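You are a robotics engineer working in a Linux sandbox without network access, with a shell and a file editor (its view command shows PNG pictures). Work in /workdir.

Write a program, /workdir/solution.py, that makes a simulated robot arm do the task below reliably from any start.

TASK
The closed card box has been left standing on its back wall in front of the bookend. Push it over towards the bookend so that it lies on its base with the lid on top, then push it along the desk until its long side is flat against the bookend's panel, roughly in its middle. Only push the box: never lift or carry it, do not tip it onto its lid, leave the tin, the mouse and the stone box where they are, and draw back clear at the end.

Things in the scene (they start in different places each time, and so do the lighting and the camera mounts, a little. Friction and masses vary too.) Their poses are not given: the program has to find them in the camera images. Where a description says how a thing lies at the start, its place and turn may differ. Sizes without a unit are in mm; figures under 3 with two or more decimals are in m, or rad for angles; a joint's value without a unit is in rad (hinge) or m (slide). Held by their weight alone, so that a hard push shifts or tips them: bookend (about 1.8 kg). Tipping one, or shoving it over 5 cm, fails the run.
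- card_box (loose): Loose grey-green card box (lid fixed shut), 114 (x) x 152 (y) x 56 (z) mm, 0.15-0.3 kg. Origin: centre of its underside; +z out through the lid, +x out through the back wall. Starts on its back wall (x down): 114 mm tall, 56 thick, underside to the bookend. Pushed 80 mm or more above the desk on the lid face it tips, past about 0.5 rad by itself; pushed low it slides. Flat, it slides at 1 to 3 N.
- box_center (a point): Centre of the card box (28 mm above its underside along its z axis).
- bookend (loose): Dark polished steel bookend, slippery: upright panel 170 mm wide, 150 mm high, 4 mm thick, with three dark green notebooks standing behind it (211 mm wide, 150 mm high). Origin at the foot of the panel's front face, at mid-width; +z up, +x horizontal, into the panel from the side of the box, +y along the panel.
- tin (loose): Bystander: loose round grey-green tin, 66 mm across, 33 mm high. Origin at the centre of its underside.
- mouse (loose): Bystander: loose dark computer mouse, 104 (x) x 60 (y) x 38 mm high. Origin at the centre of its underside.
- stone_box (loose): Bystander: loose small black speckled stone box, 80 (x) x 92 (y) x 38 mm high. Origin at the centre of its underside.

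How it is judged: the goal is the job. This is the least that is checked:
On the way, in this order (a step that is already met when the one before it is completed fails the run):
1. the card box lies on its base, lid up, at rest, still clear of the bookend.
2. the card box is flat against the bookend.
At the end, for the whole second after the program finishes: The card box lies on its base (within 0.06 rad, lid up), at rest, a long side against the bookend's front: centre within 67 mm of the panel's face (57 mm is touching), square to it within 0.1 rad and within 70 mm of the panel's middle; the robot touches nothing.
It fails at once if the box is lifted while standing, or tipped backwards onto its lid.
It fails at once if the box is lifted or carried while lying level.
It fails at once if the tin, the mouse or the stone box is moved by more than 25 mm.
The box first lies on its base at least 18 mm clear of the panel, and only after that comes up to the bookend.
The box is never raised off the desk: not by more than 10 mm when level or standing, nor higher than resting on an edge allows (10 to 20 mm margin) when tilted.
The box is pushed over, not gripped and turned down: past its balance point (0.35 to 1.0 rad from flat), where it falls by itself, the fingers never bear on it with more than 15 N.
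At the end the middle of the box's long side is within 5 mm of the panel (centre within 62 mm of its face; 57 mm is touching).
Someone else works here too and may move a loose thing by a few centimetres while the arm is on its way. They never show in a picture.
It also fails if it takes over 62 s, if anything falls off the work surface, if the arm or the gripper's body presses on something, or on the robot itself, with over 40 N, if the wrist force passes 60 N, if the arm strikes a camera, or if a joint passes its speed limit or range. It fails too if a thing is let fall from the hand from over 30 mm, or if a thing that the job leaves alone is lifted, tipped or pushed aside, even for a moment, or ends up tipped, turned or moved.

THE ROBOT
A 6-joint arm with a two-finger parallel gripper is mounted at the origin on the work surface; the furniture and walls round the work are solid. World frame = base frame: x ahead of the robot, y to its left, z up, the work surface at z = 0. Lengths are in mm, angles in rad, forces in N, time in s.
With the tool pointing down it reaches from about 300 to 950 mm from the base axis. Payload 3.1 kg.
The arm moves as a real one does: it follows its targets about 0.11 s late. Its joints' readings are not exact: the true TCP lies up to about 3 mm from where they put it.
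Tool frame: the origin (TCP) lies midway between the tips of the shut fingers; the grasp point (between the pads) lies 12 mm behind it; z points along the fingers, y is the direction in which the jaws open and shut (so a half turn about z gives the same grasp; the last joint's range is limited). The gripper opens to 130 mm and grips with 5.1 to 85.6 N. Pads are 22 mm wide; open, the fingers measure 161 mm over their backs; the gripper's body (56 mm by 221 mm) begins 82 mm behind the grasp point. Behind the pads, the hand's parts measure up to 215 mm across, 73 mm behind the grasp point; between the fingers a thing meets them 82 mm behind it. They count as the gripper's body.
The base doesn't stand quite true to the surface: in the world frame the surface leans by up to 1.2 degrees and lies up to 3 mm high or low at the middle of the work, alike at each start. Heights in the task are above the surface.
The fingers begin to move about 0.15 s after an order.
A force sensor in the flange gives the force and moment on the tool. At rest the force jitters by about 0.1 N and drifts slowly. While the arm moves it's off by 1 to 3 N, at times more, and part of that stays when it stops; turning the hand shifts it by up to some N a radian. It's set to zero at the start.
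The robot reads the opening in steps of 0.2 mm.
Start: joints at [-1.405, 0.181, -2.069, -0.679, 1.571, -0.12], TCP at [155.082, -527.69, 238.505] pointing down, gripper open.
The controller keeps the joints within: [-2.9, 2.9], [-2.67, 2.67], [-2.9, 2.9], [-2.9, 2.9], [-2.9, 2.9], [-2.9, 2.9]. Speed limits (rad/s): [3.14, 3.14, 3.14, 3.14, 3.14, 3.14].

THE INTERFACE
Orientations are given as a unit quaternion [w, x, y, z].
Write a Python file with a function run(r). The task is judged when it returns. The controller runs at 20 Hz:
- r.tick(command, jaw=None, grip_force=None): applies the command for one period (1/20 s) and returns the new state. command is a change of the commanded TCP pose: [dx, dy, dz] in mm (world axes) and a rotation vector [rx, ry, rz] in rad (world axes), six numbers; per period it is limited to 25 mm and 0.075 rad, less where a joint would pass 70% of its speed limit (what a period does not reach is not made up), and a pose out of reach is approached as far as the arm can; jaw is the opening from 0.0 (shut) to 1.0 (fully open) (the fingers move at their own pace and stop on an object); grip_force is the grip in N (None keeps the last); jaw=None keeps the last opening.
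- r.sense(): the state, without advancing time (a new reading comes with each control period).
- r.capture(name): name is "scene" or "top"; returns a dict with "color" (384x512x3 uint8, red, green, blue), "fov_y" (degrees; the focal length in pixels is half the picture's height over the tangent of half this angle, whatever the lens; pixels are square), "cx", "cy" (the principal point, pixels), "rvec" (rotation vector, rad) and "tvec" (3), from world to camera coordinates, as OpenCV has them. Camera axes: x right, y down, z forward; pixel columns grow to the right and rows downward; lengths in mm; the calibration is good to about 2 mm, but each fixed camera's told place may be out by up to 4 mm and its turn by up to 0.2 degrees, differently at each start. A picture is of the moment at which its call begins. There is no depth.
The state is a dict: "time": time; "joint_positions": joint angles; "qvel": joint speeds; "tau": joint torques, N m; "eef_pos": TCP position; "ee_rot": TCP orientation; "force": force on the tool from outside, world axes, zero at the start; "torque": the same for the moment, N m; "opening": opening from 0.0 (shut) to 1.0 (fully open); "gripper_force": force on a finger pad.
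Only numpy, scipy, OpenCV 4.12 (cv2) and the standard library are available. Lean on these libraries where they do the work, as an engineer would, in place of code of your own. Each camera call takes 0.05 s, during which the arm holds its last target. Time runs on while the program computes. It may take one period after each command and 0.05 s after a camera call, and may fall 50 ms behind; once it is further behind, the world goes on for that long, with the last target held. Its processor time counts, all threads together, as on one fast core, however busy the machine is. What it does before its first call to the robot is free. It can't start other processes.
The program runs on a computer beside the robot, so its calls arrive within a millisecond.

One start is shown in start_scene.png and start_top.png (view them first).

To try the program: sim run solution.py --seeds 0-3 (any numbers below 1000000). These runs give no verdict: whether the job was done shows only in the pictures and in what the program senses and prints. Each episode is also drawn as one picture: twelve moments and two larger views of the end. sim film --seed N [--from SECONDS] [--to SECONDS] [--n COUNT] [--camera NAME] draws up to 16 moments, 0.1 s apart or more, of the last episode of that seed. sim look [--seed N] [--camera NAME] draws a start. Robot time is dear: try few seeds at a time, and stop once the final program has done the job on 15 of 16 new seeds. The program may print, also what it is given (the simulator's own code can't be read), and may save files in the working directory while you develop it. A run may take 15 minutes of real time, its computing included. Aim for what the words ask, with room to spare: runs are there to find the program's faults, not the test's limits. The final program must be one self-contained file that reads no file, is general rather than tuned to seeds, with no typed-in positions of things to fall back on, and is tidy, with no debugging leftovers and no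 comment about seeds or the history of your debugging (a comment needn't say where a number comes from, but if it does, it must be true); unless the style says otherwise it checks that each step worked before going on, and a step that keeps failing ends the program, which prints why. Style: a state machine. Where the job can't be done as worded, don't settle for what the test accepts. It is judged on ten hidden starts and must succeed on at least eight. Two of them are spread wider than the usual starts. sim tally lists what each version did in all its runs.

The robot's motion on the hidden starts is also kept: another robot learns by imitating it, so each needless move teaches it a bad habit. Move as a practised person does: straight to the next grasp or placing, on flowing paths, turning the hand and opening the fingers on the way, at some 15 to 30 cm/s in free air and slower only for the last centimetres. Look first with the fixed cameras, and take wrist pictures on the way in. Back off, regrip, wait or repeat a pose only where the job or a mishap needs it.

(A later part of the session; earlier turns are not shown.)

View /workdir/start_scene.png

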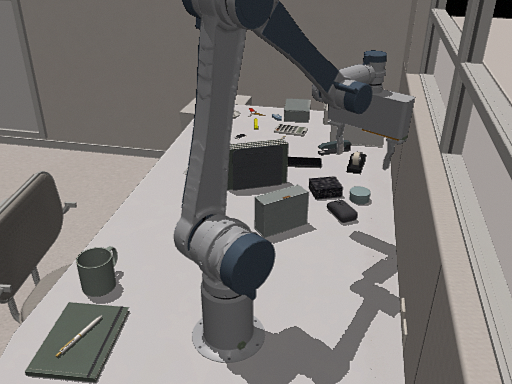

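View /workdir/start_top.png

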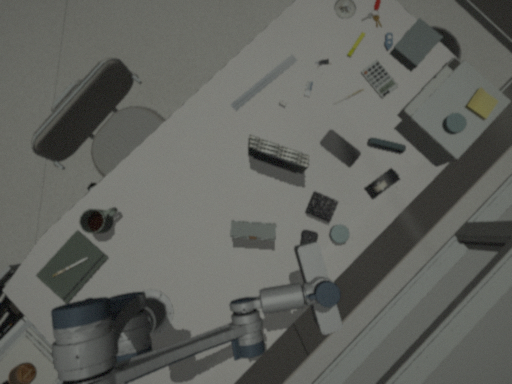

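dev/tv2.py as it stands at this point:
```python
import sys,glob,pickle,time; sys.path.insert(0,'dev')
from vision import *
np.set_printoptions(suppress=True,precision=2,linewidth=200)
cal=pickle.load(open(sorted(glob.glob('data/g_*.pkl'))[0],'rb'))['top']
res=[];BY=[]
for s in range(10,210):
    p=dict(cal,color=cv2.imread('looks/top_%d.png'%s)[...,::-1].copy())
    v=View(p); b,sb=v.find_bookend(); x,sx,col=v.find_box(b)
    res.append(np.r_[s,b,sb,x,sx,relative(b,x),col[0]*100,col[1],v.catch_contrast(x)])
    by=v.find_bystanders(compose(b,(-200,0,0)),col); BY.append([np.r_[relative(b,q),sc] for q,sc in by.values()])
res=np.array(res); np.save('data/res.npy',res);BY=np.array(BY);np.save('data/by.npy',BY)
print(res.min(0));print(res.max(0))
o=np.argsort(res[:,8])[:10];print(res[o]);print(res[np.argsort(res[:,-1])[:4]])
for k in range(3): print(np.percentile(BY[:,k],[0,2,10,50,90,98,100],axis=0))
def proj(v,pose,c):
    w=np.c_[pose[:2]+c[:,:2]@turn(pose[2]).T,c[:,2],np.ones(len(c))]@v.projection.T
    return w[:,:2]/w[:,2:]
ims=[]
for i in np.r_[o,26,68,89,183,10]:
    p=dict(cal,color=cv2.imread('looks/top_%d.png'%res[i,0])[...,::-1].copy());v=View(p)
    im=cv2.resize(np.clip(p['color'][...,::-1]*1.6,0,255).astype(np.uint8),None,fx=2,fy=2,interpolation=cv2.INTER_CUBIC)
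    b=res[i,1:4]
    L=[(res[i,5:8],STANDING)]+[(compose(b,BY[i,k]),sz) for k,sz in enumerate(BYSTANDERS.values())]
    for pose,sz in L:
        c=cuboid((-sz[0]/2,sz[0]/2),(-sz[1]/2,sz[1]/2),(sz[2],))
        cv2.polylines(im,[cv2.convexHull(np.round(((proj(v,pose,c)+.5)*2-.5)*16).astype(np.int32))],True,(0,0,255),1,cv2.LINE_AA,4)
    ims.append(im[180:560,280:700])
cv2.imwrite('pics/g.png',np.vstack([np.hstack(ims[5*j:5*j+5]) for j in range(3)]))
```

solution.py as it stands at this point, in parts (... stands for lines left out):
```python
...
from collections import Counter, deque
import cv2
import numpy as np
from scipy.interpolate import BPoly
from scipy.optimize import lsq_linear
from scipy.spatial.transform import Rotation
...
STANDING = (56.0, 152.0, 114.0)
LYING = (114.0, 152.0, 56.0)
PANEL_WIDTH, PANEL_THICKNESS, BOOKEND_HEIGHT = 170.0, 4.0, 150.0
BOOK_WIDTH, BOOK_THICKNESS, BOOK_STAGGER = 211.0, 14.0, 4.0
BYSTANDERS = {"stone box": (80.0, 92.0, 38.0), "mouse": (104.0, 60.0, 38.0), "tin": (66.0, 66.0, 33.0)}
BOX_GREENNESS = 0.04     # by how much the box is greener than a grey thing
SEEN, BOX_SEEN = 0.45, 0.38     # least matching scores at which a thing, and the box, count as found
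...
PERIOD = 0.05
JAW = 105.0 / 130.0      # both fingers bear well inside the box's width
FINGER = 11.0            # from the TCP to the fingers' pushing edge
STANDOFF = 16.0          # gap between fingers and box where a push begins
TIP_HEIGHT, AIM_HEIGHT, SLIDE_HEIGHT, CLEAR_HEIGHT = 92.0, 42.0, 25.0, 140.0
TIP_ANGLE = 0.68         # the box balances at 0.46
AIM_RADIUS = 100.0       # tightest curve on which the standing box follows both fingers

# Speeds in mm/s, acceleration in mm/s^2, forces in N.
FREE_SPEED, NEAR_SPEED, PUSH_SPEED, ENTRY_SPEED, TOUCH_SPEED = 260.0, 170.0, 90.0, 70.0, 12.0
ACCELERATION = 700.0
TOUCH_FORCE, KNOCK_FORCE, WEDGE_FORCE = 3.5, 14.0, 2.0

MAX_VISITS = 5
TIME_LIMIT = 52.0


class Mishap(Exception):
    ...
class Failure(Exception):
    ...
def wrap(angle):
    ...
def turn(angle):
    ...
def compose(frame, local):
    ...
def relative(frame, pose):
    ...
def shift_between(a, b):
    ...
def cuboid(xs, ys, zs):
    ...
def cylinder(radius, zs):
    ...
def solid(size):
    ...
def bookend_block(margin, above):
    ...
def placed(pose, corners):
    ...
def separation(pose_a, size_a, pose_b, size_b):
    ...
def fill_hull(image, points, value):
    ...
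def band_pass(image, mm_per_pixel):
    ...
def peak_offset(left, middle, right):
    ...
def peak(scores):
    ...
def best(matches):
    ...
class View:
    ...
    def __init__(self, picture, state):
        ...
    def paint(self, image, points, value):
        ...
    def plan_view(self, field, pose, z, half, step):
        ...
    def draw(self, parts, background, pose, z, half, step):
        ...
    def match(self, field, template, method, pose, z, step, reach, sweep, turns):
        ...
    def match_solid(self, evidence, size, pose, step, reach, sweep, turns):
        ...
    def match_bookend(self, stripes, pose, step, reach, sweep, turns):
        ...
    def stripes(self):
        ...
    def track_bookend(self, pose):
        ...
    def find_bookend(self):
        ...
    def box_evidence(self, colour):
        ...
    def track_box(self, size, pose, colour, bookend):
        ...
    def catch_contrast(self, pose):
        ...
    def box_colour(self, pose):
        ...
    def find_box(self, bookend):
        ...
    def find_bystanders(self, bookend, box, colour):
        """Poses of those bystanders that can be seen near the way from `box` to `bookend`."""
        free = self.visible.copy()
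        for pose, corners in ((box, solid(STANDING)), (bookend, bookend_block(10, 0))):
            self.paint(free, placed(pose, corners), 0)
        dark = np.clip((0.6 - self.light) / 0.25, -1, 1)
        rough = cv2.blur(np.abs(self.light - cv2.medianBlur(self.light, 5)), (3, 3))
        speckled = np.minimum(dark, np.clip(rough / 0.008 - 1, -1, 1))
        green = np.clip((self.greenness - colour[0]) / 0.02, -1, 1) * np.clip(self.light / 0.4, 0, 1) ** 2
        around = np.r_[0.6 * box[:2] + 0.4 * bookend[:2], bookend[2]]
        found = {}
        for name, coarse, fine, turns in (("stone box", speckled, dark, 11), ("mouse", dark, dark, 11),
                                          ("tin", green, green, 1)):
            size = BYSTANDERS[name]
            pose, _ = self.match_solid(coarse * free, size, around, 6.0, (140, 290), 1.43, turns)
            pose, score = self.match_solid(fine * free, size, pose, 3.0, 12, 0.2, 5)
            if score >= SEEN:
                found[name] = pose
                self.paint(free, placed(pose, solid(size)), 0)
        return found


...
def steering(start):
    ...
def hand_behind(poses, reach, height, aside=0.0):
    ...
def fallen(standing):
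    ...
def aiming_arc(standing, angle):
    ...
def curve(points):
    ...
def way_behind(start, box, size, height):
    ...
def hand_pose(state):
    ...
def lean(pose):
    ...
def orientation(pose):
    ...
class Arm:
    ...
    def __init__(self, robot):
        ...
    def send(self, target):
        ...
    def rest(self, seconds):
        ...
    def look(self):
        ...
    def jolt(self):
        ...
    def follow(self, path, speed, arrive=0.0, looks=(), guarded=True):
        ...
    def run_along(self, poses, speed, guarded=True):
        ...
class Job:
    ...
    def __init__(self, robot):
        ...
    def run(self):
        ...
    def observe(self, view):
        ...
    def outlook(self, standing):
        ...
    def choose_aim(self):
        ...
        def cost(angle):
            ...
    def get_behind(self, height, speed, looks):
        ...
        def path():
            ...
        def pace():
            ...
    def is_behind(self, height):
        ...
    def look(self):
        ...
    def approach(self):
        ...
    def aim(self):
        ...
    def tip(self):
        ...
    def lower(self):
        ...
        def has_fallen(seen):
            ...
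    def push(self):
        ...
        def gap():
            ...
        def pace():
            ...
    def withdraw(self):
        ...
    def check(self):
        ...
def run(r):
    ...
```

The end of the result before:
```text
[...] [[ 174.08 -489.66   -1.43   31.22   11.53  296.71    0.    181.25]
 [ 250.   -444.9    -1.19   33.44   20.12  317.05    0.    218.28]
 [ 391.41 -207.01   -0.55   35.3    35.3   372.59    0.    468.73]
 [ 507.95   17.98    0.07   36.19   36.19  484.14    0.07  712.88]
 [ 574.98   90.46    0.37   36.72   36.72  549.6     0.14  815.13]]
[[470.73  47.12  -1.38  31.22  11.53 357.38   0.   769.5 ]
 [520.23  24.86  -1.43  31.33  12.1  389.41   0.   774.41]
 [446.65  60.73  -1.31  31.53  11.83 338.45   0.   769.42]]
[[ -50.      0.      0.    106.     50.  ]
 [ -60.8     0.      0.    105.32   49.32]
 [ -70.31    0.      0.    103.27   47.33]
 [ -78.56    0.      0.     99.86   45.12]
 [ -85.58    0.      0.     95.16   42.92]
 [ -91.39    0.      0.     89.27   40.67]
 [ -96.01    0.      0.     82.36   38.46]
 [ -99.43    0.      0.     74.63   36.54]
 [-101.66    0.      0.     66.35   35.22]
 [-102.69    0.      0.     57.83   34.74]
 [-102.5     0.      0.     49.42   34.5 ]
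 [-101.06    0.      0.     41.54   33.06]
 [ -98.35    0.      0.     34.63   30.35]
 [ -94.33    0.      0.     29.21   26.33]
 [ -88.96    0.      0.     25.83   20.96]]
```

```bash
cd /workdir; python3 - <<'E'
s=open('solution.py').read()
def rep(a,b):
    global s
    assert s.count(a)==1,(a,s.count(a)); s=s.replace(a,b)
rep("""        free = self.visible.copy()
""","""        around = np.r_[0.6 * box[:2] + 0.4 * bookend[:2], bookend[2]]
        free = np.zeros_like(self.visible)
        self.paint(free, placed(around, solid((380, 680, 0))), 1)
        free *= self.visible
""")
rep("""        around = np.r_[0.6 * box[:2] + 0.4 * bookend[:2], bookend[2]]
        found""","        found")
rep("6.0, (140, 290), 1.43","6.0, 290, 1.43")
open('solution.py','w').write(s)
E
python3 dev/off.py 2>&1| egrep -v "^ ?\[+ +[0-9]+\.[0-9]* +0\.[0-9]+ +0\.|app|down|push"
cat > dev/wrap.py <<'E'
import pickle, time
exec(open('solution.py').read())
_run=run
class Rec:
    def __init__(s,r): s.r=r; s.log=[]; s.pics=[]; s.ev=[]
    def sense(s): return s.r.sense()
    def tick(s,c,jaw=None):
        st=s.r.tick(c,jaw=jaw); s.log.append((np.array(c),st)); return st
    def capture(s,n):
        st=s.r.sense(); p=s.r.capture(n); s.pics.append((st,p)); return p
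def run(r):
    np.set_printoptions(suppress=True,precision=2,linewidth=200)
    R=Rec(r); out=[]
    def wrapstate(n):
        f=getattr(Job,n)
        def g(self):
            R.ev.append((self.arm.state['time'],n)); out.append('%s@%.1f'%(n,self.arm.state['time'])); return f(self)
        g.__name__=n; setattr(Job,n,g)
    for n in 'look approach aim tip lower push withdraw check'.split(): wrapstate(n)
    ob=Job.observe; first={}
    def observe(self,view):
        b0,x0=self.bookend,self.box; first.setdefault('b',b0); first.setdefault('x',x0)
        ok=ob(self,view)
        if not ok or shift_between(b0,self.bookend)>3 or shift_between(x0,self.box)>7:
            out.append('[t%.1f seen=%d dB%s dX%s]'%(view.state['time'],ok,relative(b0,self.bookend),relative(x0,self.box)))
        return ok
    Job.observe=observe
    exec(open('dev/hook.py').read(),globals())
    _run(R)
    print('start',relative(first['b'],first['x']),'r %.0f'%np.hypot(*first['x'][:2]),'q3min %.2f'%min(st['joint_positions'][2] for _,st in R.log),'pad %.1f'%max(st['gripper_force'] for _,st in R.log))
    print(' '.join(out))
    pickle.dump((R.log,R.pics,R.ev,first),open('data/w_%d_%d.pkl'%(first['b'][0],-first['b'][1]),'wb'))
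E
echo > dev/hook.py; sim run dev/wrap.py --seeds 119,209,189,158
```

```text
seed sb sx rel(3) r gap room off aim t t
stone box 197 [ 110.    -77.99 -208.55   -0.01]
[]
mouse 180 [ 108.5  -241.8  -200.02    0.02]
[[  15.   -281.31  288.1     0.12]
 [  60.     12.29 -285.57    1.13]
 [  73.     19.93 -281.67    1.12]]
tin 187 [ 108.   -162.02 -286.41   -1.44]
[]
logged frames
!start [-0.02 -0.19  0.  ] 0.81 S [-0.11 -0.21 -0.  ] 0.55 L [-247.06  -30.44    0.7 ] [-194.98  264.94    1.47] 0.10 30ms 
  !pre [ 0.01 -0.16 -0.  ] 0.81 S [ 1.35  1.51 -0.03] 0.63 L [-252.64  -30.08    0.63] [60.84  7.84  0.32] 0.32 27ms {'s': array([ -75., -218.,   -0.]), 'm': array([-250., -205.,    0.]), 't': array([-160., -292.,   -2.])}
  fall [-0.05 -0.11  0.  ] 0.81 S [ 15.31 -45.24   0.11] 0.27 L [-204.83  -24.84    0.21] [15.96 -2.07 -0.1 ] 0.24 26ms 
  fall [-0.   -0.24 -0.  ] 0.82 S [83.6  -4.45  0.32] 0.22 L [-187.74  -14.31    0.3 ] [31.76  3.07 -0.01] 0.27 26ms 
  fall [-0.   -0.28  0.  ] 0.81 S [87.78 -6.9   0.48] 0.30 L [-165.99   -7.21    0.29] [54.44  3.41 -0.02] 0.41 27ms 
  fall [-0.04 -0.25  0.  ] 0.81 S [87.82 -7.01  0.48] 0.28 L [-167.87   -9.5     0.28] [52.01  1.97 -0.02] 0.38 30ms 
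 !flat [-0.   -0.17 -0.  ] 0.82 S [78.33 -1.4  -0.16] 0.45 L [-168.15   -9.04    0.3 ] [90.13  3.5  -0.01] 0.67 28ms 
!touch [ 0.95 -0.2   0.  ] 0.74 S [-98.22  50.16   0.27] 0.25 L [-56.81   1.57  -0.01] [67.13  2.92 -0.  ] 0.54 28ms 
   out [ 0.92 -0.1   0.  ] 0.76 S [-101.75   42.5     0.32] 0.12 L [-56.77   1.35   0.01] [82.32  1.1   0.01] 0.69 29ms 
   out [ 0.89 -0.17  0.  ] 0.76 S [ 67.6  -22.88  -0.3 ] 0.21 L [-56.65   1.86   0.01] [120.27   3.02   0.01] 0.68 28ms 
   out [ 0.9 -0.1  0. ] 0.76 S [ 43.8  -10.85  -0.29] 0.23 L [-56.76   1.11   0.  ] [144.18   1.83   0.  ] 0.66 29ms 
  !end [ 0.89 -0.15  0.  ] 0.76 S [ 41.59 -11.26  -0.29] 0.24 L [-56.97   1.26  -0.01] [145.75   2.38  -0.01] 0.66 27ms 
!start [ 0.04  0.38 -0.  ] 0.91 S [ 0.46 -1.27  0.  ] 0.64 L [-250.38   47.81   -0.36] [-384.68  487.11    0.24] 0.22 27ms 
  !pre [ 0.05  0.34 -0.  ] 0.92 S [ 0.8  -2.77  0.01] 0.61 L [-261.42   49.65    0.06] [57.81 12.45  0.37] 0.36 27ms {'s': array([ -80., -218.,   -0.]), 'm': array([-257., -203.,   -0.]), 't': array([-156., -280.,   -2.])}
  fall [ 0.06  0.35 -0.  ] 0.92 S [73.92 -1.19 -0.01] 0.57 L [-213.6    31.87   -0.26] [17.56  9.64  0.04] 0.51 27ms 
  fall [ 0.07  0.41 -0.  ] 0.92 S [ 83.12 -11.12   0.27] 0.49 L [-187.02   21.76   -0.25] [39.73 10.21  0.06] 0.66 27ms 
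  fall [ 0.07  0.41 -0.  ] 0.92 S [ 90.83 -14.53   0.39] 0.48 L [-175.73   12.85   -0.3 ] [54.43  3.68  0.01] 0.75 26ms 
  fall [ 0.07  0.34 -0.  ] 0.92 S [ 91.12 -15.4    0.36] 0.51 L [-179.29   12.82   -0.31] [51.94  1.7  -0.01] 0.76 27ms 
 !flat [ 0.08  0.45 -0.  ] 0.92 S [ 83.52 -13.42   0.48] 0.50 L [-179.38   12.96   -0.3 ] [90.53  0.93  0.  ] 0.74 27ms 
!touch [0.45 0.51 0.  ] 0.79 S [ 26.54 -96.27  -0.36] 0.09 L [-56.37   1.67   0.01] [68.79  3.57  0.01] 0.77 27ms 
   out [0.42 0.47 0.  ] 0.80 S [-26.44 -95.83   0.37] 0.10 L [-56.22   0.92   0.01] [82.48  6.33  0.02] 0.79 27ms 
   out [0.45 0.49 0.  ] 0.80 S [ 83.7  -17.24   0.32] 0.12 L [-57.27   0.47  -0.  ] [121.33   0.8   -0.  ] 0.76 27ms 
   out [0.46 0.49 0.  ] 0.80 S [ 75.95 -12.07   0.3 ] 0.17 L [-57.31   0.36   0.  ] [145.26   1.15   0.  ] 0.76 27ms 
  !end [0.43 0.43 0.  ] 0.80 S [ 74.77 -11.51   0.28] 0.18 L [-57.35   1.13   0.  ] [146.7    2.56   0.  ] 0.76 27ms 
seed 119: ran (9.32 s, 0.17 s of it while the program computed)
  peaks (forces smoothed over 0.04 s; joint_speed as a share of its limit): {'wrist_N': 8.88, 'joint_speed': 0.43}
  printed:
    Done: gap 0.4 mm, -6 mm from the middle, -0.006 rad askew.
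    start [-240.18  -20.31   -0.29] r 430 q3min -2.69 pad 4.2
    look@0.0 approach@0.0 tip@2.8 lower@3.9 push@4.7 withdraw@6.8 check@8.0
seed 209: ran (9.52 s, 0.17 s of it while the program computed)
  peaks (forces smoothed over 0.04 s; joint_speed as a share of its limit): {'wrist_N': 10.45, 'joint_speed': 0.46}
  printed:
    Done: gap 1.5 mm, 0 mm from the middle, -0.005 rad askew.
    start [-258.55    8.34    0.13] r 430 q3min -2.73 pad 4.7
    look@0.0 approach@0.0 tip@2.9 lower@3.9 push@4.8 withdraw@7.0 check@8.2
seed 189: ran (8.61 s, 0.16 s of it while the program computed)
  peaks (forces smoothed over 0.04 s; joint_speed as a share of its limit): {'wrist_N': 7.88, 'joint_speed': 0.53}
  printed:
    Done: gap -1.0 mm, -5 mm from the middle, 0.007 rad askew.
    start [-257.6   -22.56   -0.27] r 441 q3min -2.71 pad 3.8
    look@0.0 approach@0.0 tip@1.9 lower@2.9 push@3.8 withdraw@6.1 check@7.3
seed 158: ran (9.13 s, 0.18 s of it while the program computed)
  peaks (forces smoothed over 0.04 s; joint_speed as a share of its limit): {'wrist_N': 10.29, 'joint_speed': 0.41}
  printed:
    Done: gap -0.6 mm, 8 mm from the middle, 0.016 rad askew.
    start [-239.36   17.32    0.32] r 474 q3min -2.64 pad 4.7
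    look@0.0 approach@0.0 tip@2.6 lower@3.6 push@4.5 withdraw@6.6 check@7.8
seed 119 drawn, picture: /workdir/pics/film_10_119.png
seed 158 drawn, picture: /workdir/pics/film_10_158.png
seed 189 drawn, picture: /workdir/pics/film_10_189.png
seed 209 drawn, picture: /workdir/pics/film_10_209.png
4 run
```

View /workdir/pics/film_10_189.png

```bash
cd /workdir; sim tally; python3 -c "import matplotlib" ; cat > dev/plot.py <<'E'
import sys,glob,pickle,os; sys.path.insert(0,'.')
from solution import *
fs=sorted(glob.glob('data/w_*.pkl'),key=os.path.getmtime)[-int(sys.argv[1]):]
ims=[]
for f in fs:
    log,pics,ev,first=pickle.load(open(f,'rb'))
    t=np.array([s['time'] for _,s in log]);P=np.array([s['eef_pos'] for _,s in log]);F=np.array([s['force'] for _,s in log]);G=np.array([s['gripper_force'] for _,s in log])
    v=np.r_[0,np.linalg.norm(np.diff(P,axis=0),axis=1)/np.diff(t)]; h=first['b'][2]
    im=np.full((330,1800,3),255,np.uint8); X=lambda t:t*1800/max(10,log[-1][1]['time'])
    def pl(y,c): cv2.polylines(im,[np.c_[X(t),320-y].astype(np.int32)],False,c,1,cv2.LINE_AA)
    for y in(0,100,200,300): cv2.line(im,(0,320-y),(1800,320-y),(220,220,220))
    pl(v,(255,0,0));pl(P[:,2],(0,0,0));pl(G*30,(0,150,0));pl(200-(F[:,:2]@turn(h)[:,0])*10,(0,0,255));pl(200+F[:,2]*10,(200,0,200))
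    for tt,n in ev: cv2.putText(im,'|'+n,(int(X(tt)),12),0,.5,(0,0,0))
    for s,_ in pics: cv2.circle(im,(int(X(s['time'])),322),4,(0,140,255),-1)
    ims.append(im)
cv2.imwrite('pics/g.png',np.vstack(ims))
E
python3 dev/plot.py 4
```

View /workdir/pics/g.png

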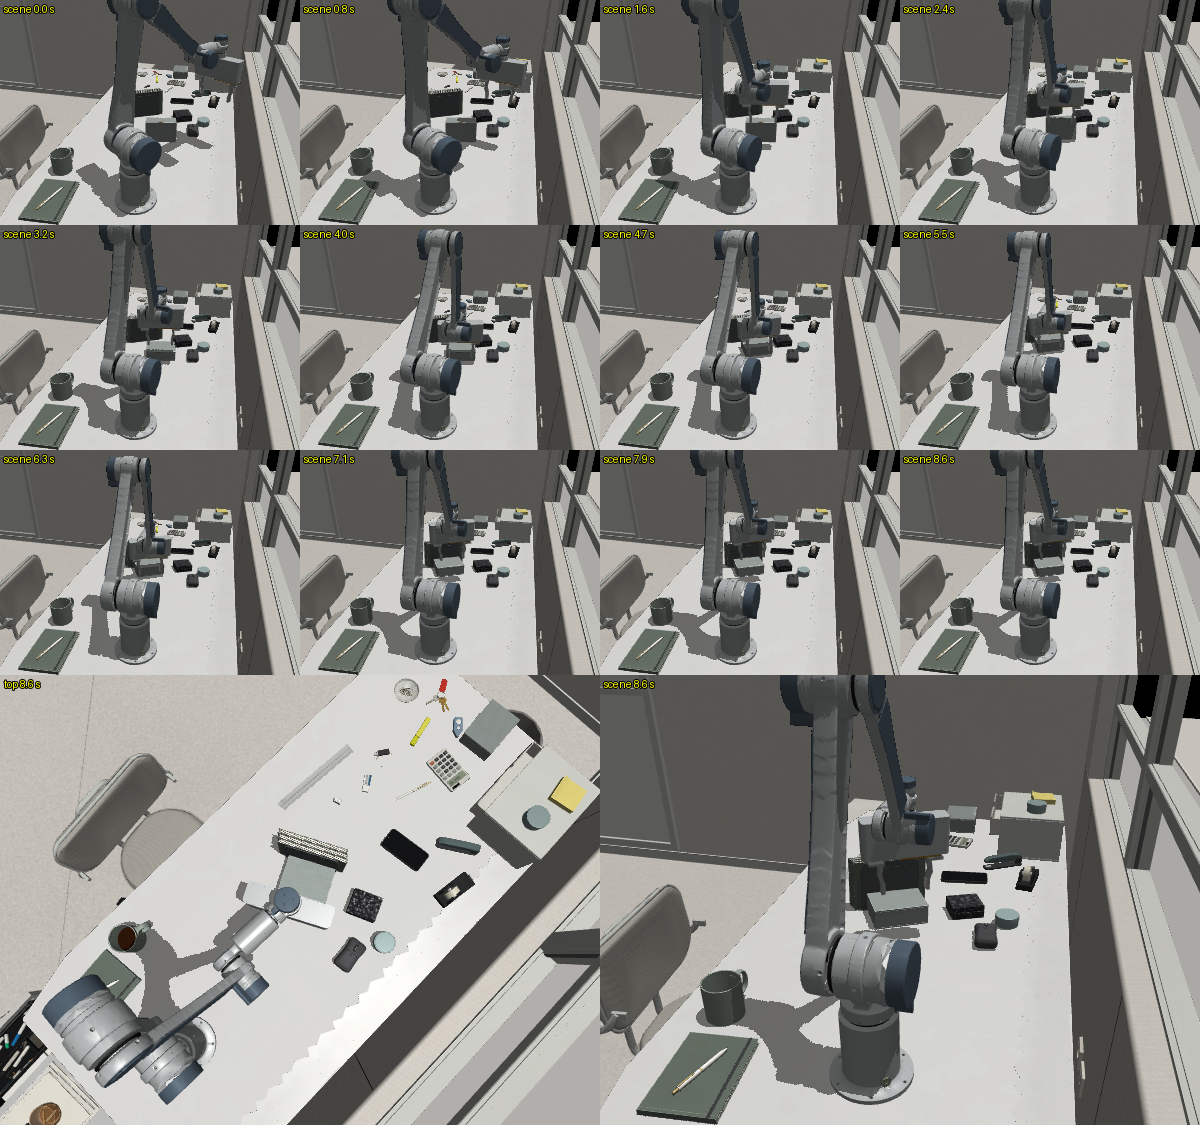

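```text
version 1, dev/grab.py: 4 runs, on seeds 0-3; peak wrist force 0 N, highest fall 0 mm, largest shift of a thing to be left alone 0 mm
version 2, dev/proto.py: 2 runs, on seeds 13,20; peak wrist force 22 N, highest fall 11 mm, largest shift of a thing to be left alone 0 mm
version 3, dev/wrap.py: 4 runs, on seeds 119,158,189,209; peak wrist force 10 N, highest fall 12 mm, largest shift of a thing to be left alone 0 mm
The program as it stands hasn't run.
Traceback (most recent call last):
  File "<string>", line 1, in <module>
    import matplotlib
ModuleNotFoundError: No module named 'matplotlib'
```

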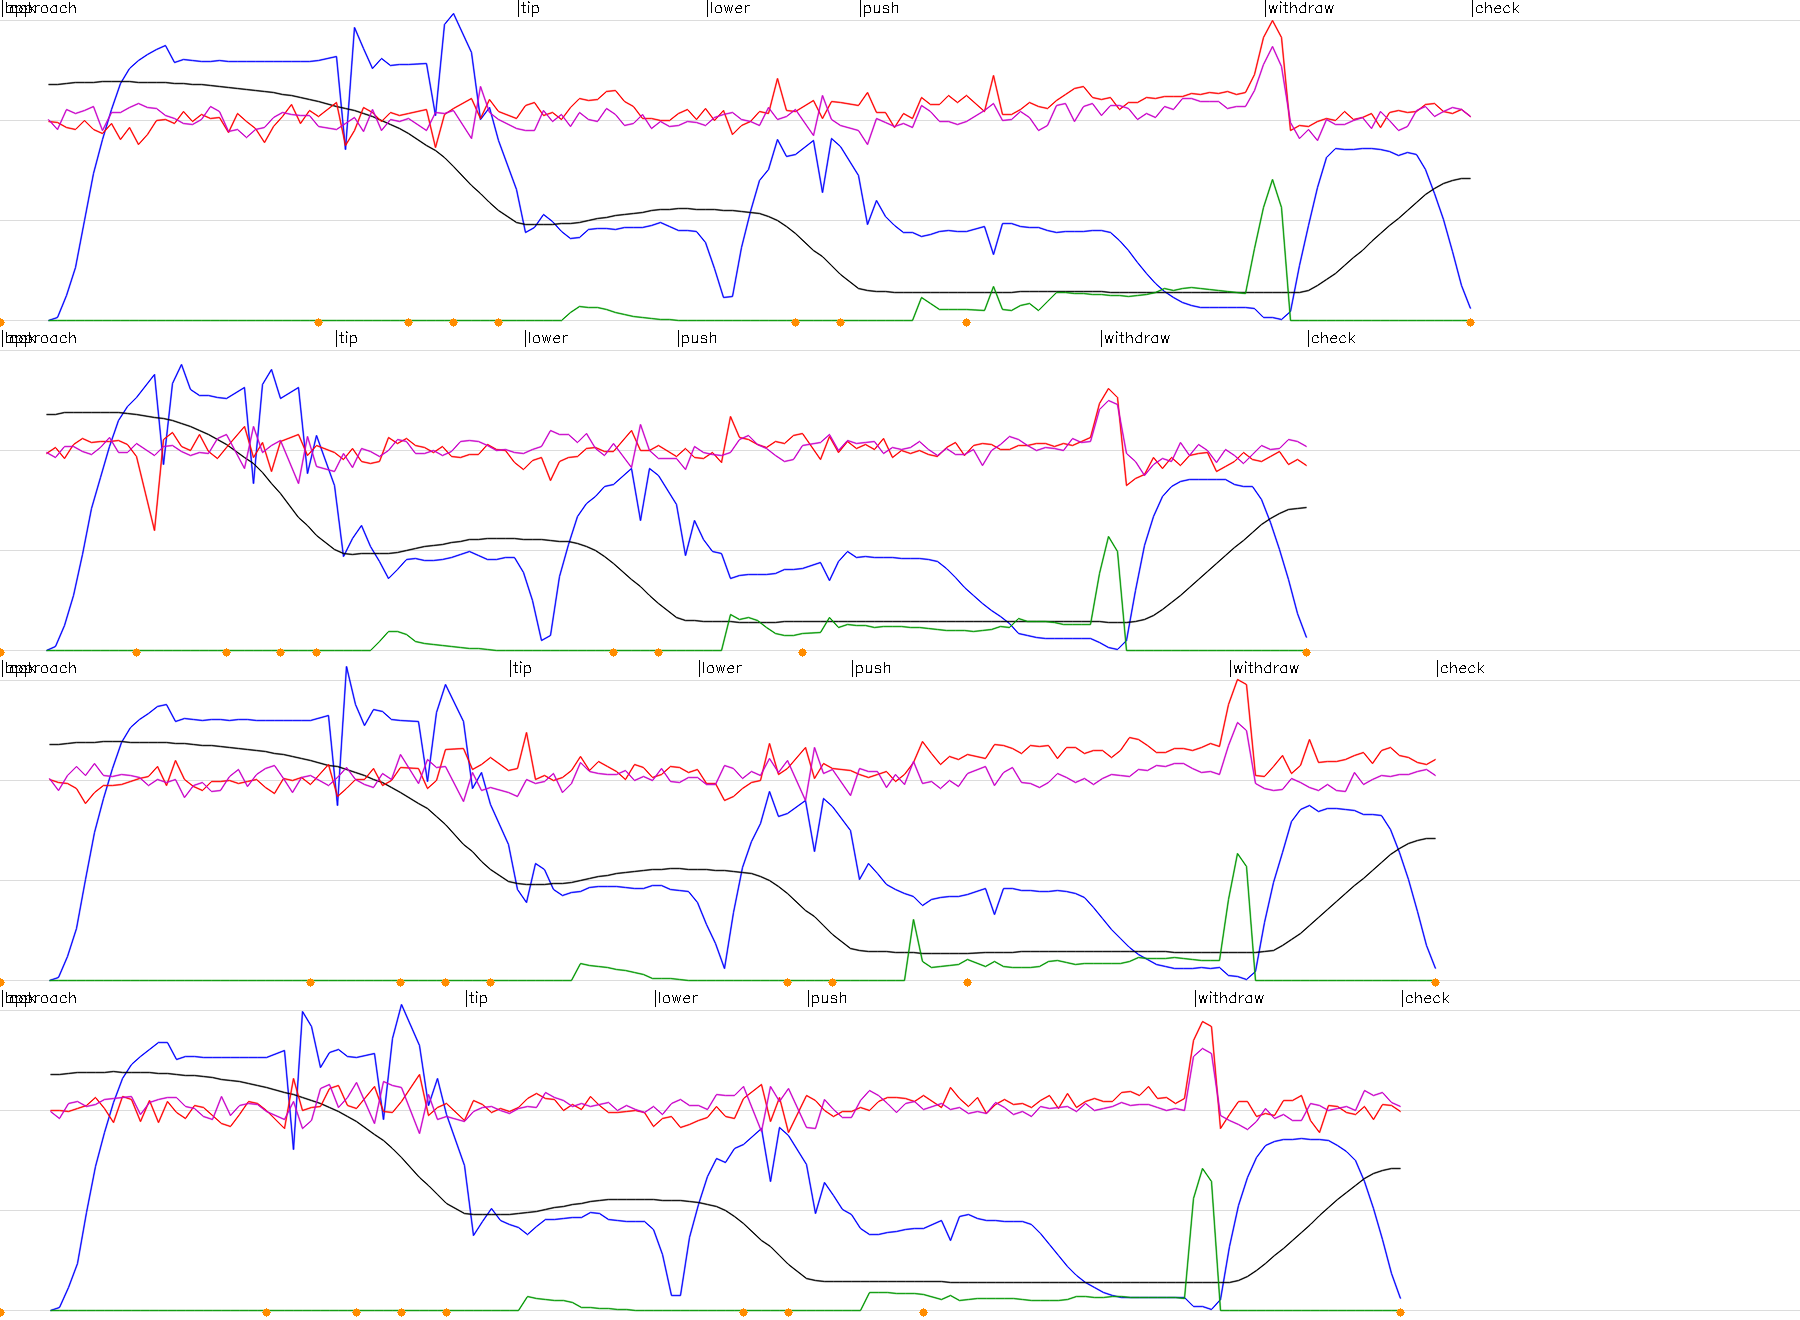

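```bash
cd /workdir; sed -i 's/TOUCH_FORCE, KNOCK_FORCE, WEDGE_FORCE = 3.5, 14.0, 2.0/TOUCH_FORCE, KNOCK_FORCE, WEDGE_FORCE = 3.5, 18.0, 2.0/' solution.py; sim run dev/wrap.py --seeds 78,90,193,41,184,98,14,94 | grep -v drawn; sim tally | tail -2
```

```text
seed 78: ran (8.92 s, 0.17 s of it while the program computed)
  peaks (forces smoothed over 0.04 s; joint_speed as a share of its limit): {'wrist_N': 12.35, 'joint_speed': 0.49}
  printed:
    Done: gap -1.4 mm, -2 mm from the middle, 0.013 rad askew.
    start [-252.65    3.64   -0.09] r 448 q3min -2.71 pad 5.5
    look@0.0 approach@0.0 tip@2.4 lower@3.5 push@4.3 withdraw@6.4 check@7.6
seed 90: ran (8.97 s, 0.17 s of it while the program computed)
  peaks (forces smoothed over 0.04 s; joint_speed as a share of its limit): {'wrist_N': 10.79, 'joint_speed': 0.46}
  printed:
    Done: gap 1.2 mm, -0 mm from the middle, -0.006 rad askew.
    start [-242.42  -28.24    0.22] r 452 q3min -2.70 pad 4.7
    look@0.0 approach@0.0 tip@2.7 lower@3.8 push@4.6 withdraw@6.5 check@7.6
seed 193: ran (9.12 s, 0.17 s of it while the program computed)
  peaks (forces smoothed over 0.04 s; joint_speed as a share of its limit): {'wrist_N': 15.39, 'joint_speed': 0.47}
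  printed:
    Done: gap -0.9 mm, -2 mm from the middle, -0.000 rad askew.
    start [-259.36    2.68    0.  ] r 450 q3min -2.69 pad 6.4
    look@0.0 approach@0.0 [t1.2 seen=1 dB[-0.    0.39  0.  ] dX[ 1.83 14.47  0.04]] [t1.8 seen=1 dB[-0.03  0.06  0.  ] dX[ -1.17 -15.26  -0.06]] tip@2.4 lower@3.4 push@4.3 withdraw@6.6 check@7.8
seed 41: ran (8.97 s, 0.17 s of it while the program computed)
  peaks (forces smoothed over 0.04 s; joint_speed as a share of its limit): {'wrist_N': 12.47, 'joint_speed': 0.53}
  printed:
    Done: gap -0.4 mm, -3 mm from the middle, -0.001 rad askew.
    start [-236.23  -10.68    0.07] r 424 q3min -2.77 pad 5.4
    look@0.0 approach@0.0 tip@2.5 lower@3.6 push@4.4 withdraw@6.5 check@7.6
seed 184: ran (8.22 s, 0.17 s of it while the program computed)
  peaks (forces smoothed over 0.04 s; joint_speed as a share of its limit): {'wrist_N': 14.71, 'joint_speed': 0.54}
  printed:
    Done: gap -0.8 mm, -1 mm from the middle, 0.003 rad askew.
    start [-237.69  -14.39   -0.06] r 432 q3min -2.73 pad 6.3
    look@0.0 approach@0.0 tip@1.8 lower@2.9 push@3.7 withdraw@5.7 check@6.9
seed 98: ran (10.16 s, 0.16 s of it while the program computed)
  peaks (forces smoothed over 0.04 s; joint_speed as a share of its limit): {'wrist_N': 10.75, 'joint_speed': 0.4}
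  printed:
    Done: gap 0.2 mm, -3 mm from the middle, 0.002 rad askew.
    start [-261.21   -1.49   -0.28] r 439 q3min -2.65 pad 5.1
    look@0.0 approach@0.0 [t2.1 seen=1 dB[0.15 0.11 0.  ] dX[10.29  1.04  0.22]] [t2.6 seen=1 dB[-0.   -0.03 -0.  ] dX[-8.47  2.7  -0.22]] tip@3.3 lower@4.4 push@5.2 withdraw@7.7 check@8.8
seed 14: ran (8.07 s, 0.17 s of it while the program computed)
  peaks (forces smoothed over 0.04 s; joint_speed as a share of its limit): {'wrist_N': 13.37, 'joint_speed': 0.43}
  printed:
    Done: gap -1.2 mm, -3 mm from the middle, -0.011 rad askew.
    start [-242.87   -3.69    0.12] r 488 q3min -2.54 pad 5.5
    look@0.0 approach@0.0 tip@1.7 lower@2.7 push@3.6 withdraw@5.6 check@6.7
seed 94: ran (9.52 s, 0.17 s of it while the program computed)
  peaks (forces smoothed over 0.04 s; joint_speed as a share of its limit): {'wrist_N': 8.76, 'joint_speed': 0.42}
  printed:
    Done: gap 1.1 mm, -3 mm from the middle, -0.003 rad askew.
    start [-251.79  -24.48    0.26] r 452 q3min -2.68 pad 4.2
    look@0.0 approach@0.0 tip@2.9 lower@4.0 push@4.8 withdraw@7.0 check@8.2
8 run
version 3, dev/wrap.py: 12 runs, on seeds 14,41,78,90,94,98,119,158,184,189,193,209; peak wrist force 15 N, highest fall 14 mm, largest shift of a thing to be left alone 0 mm
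The program as it stands hasn't run.
```

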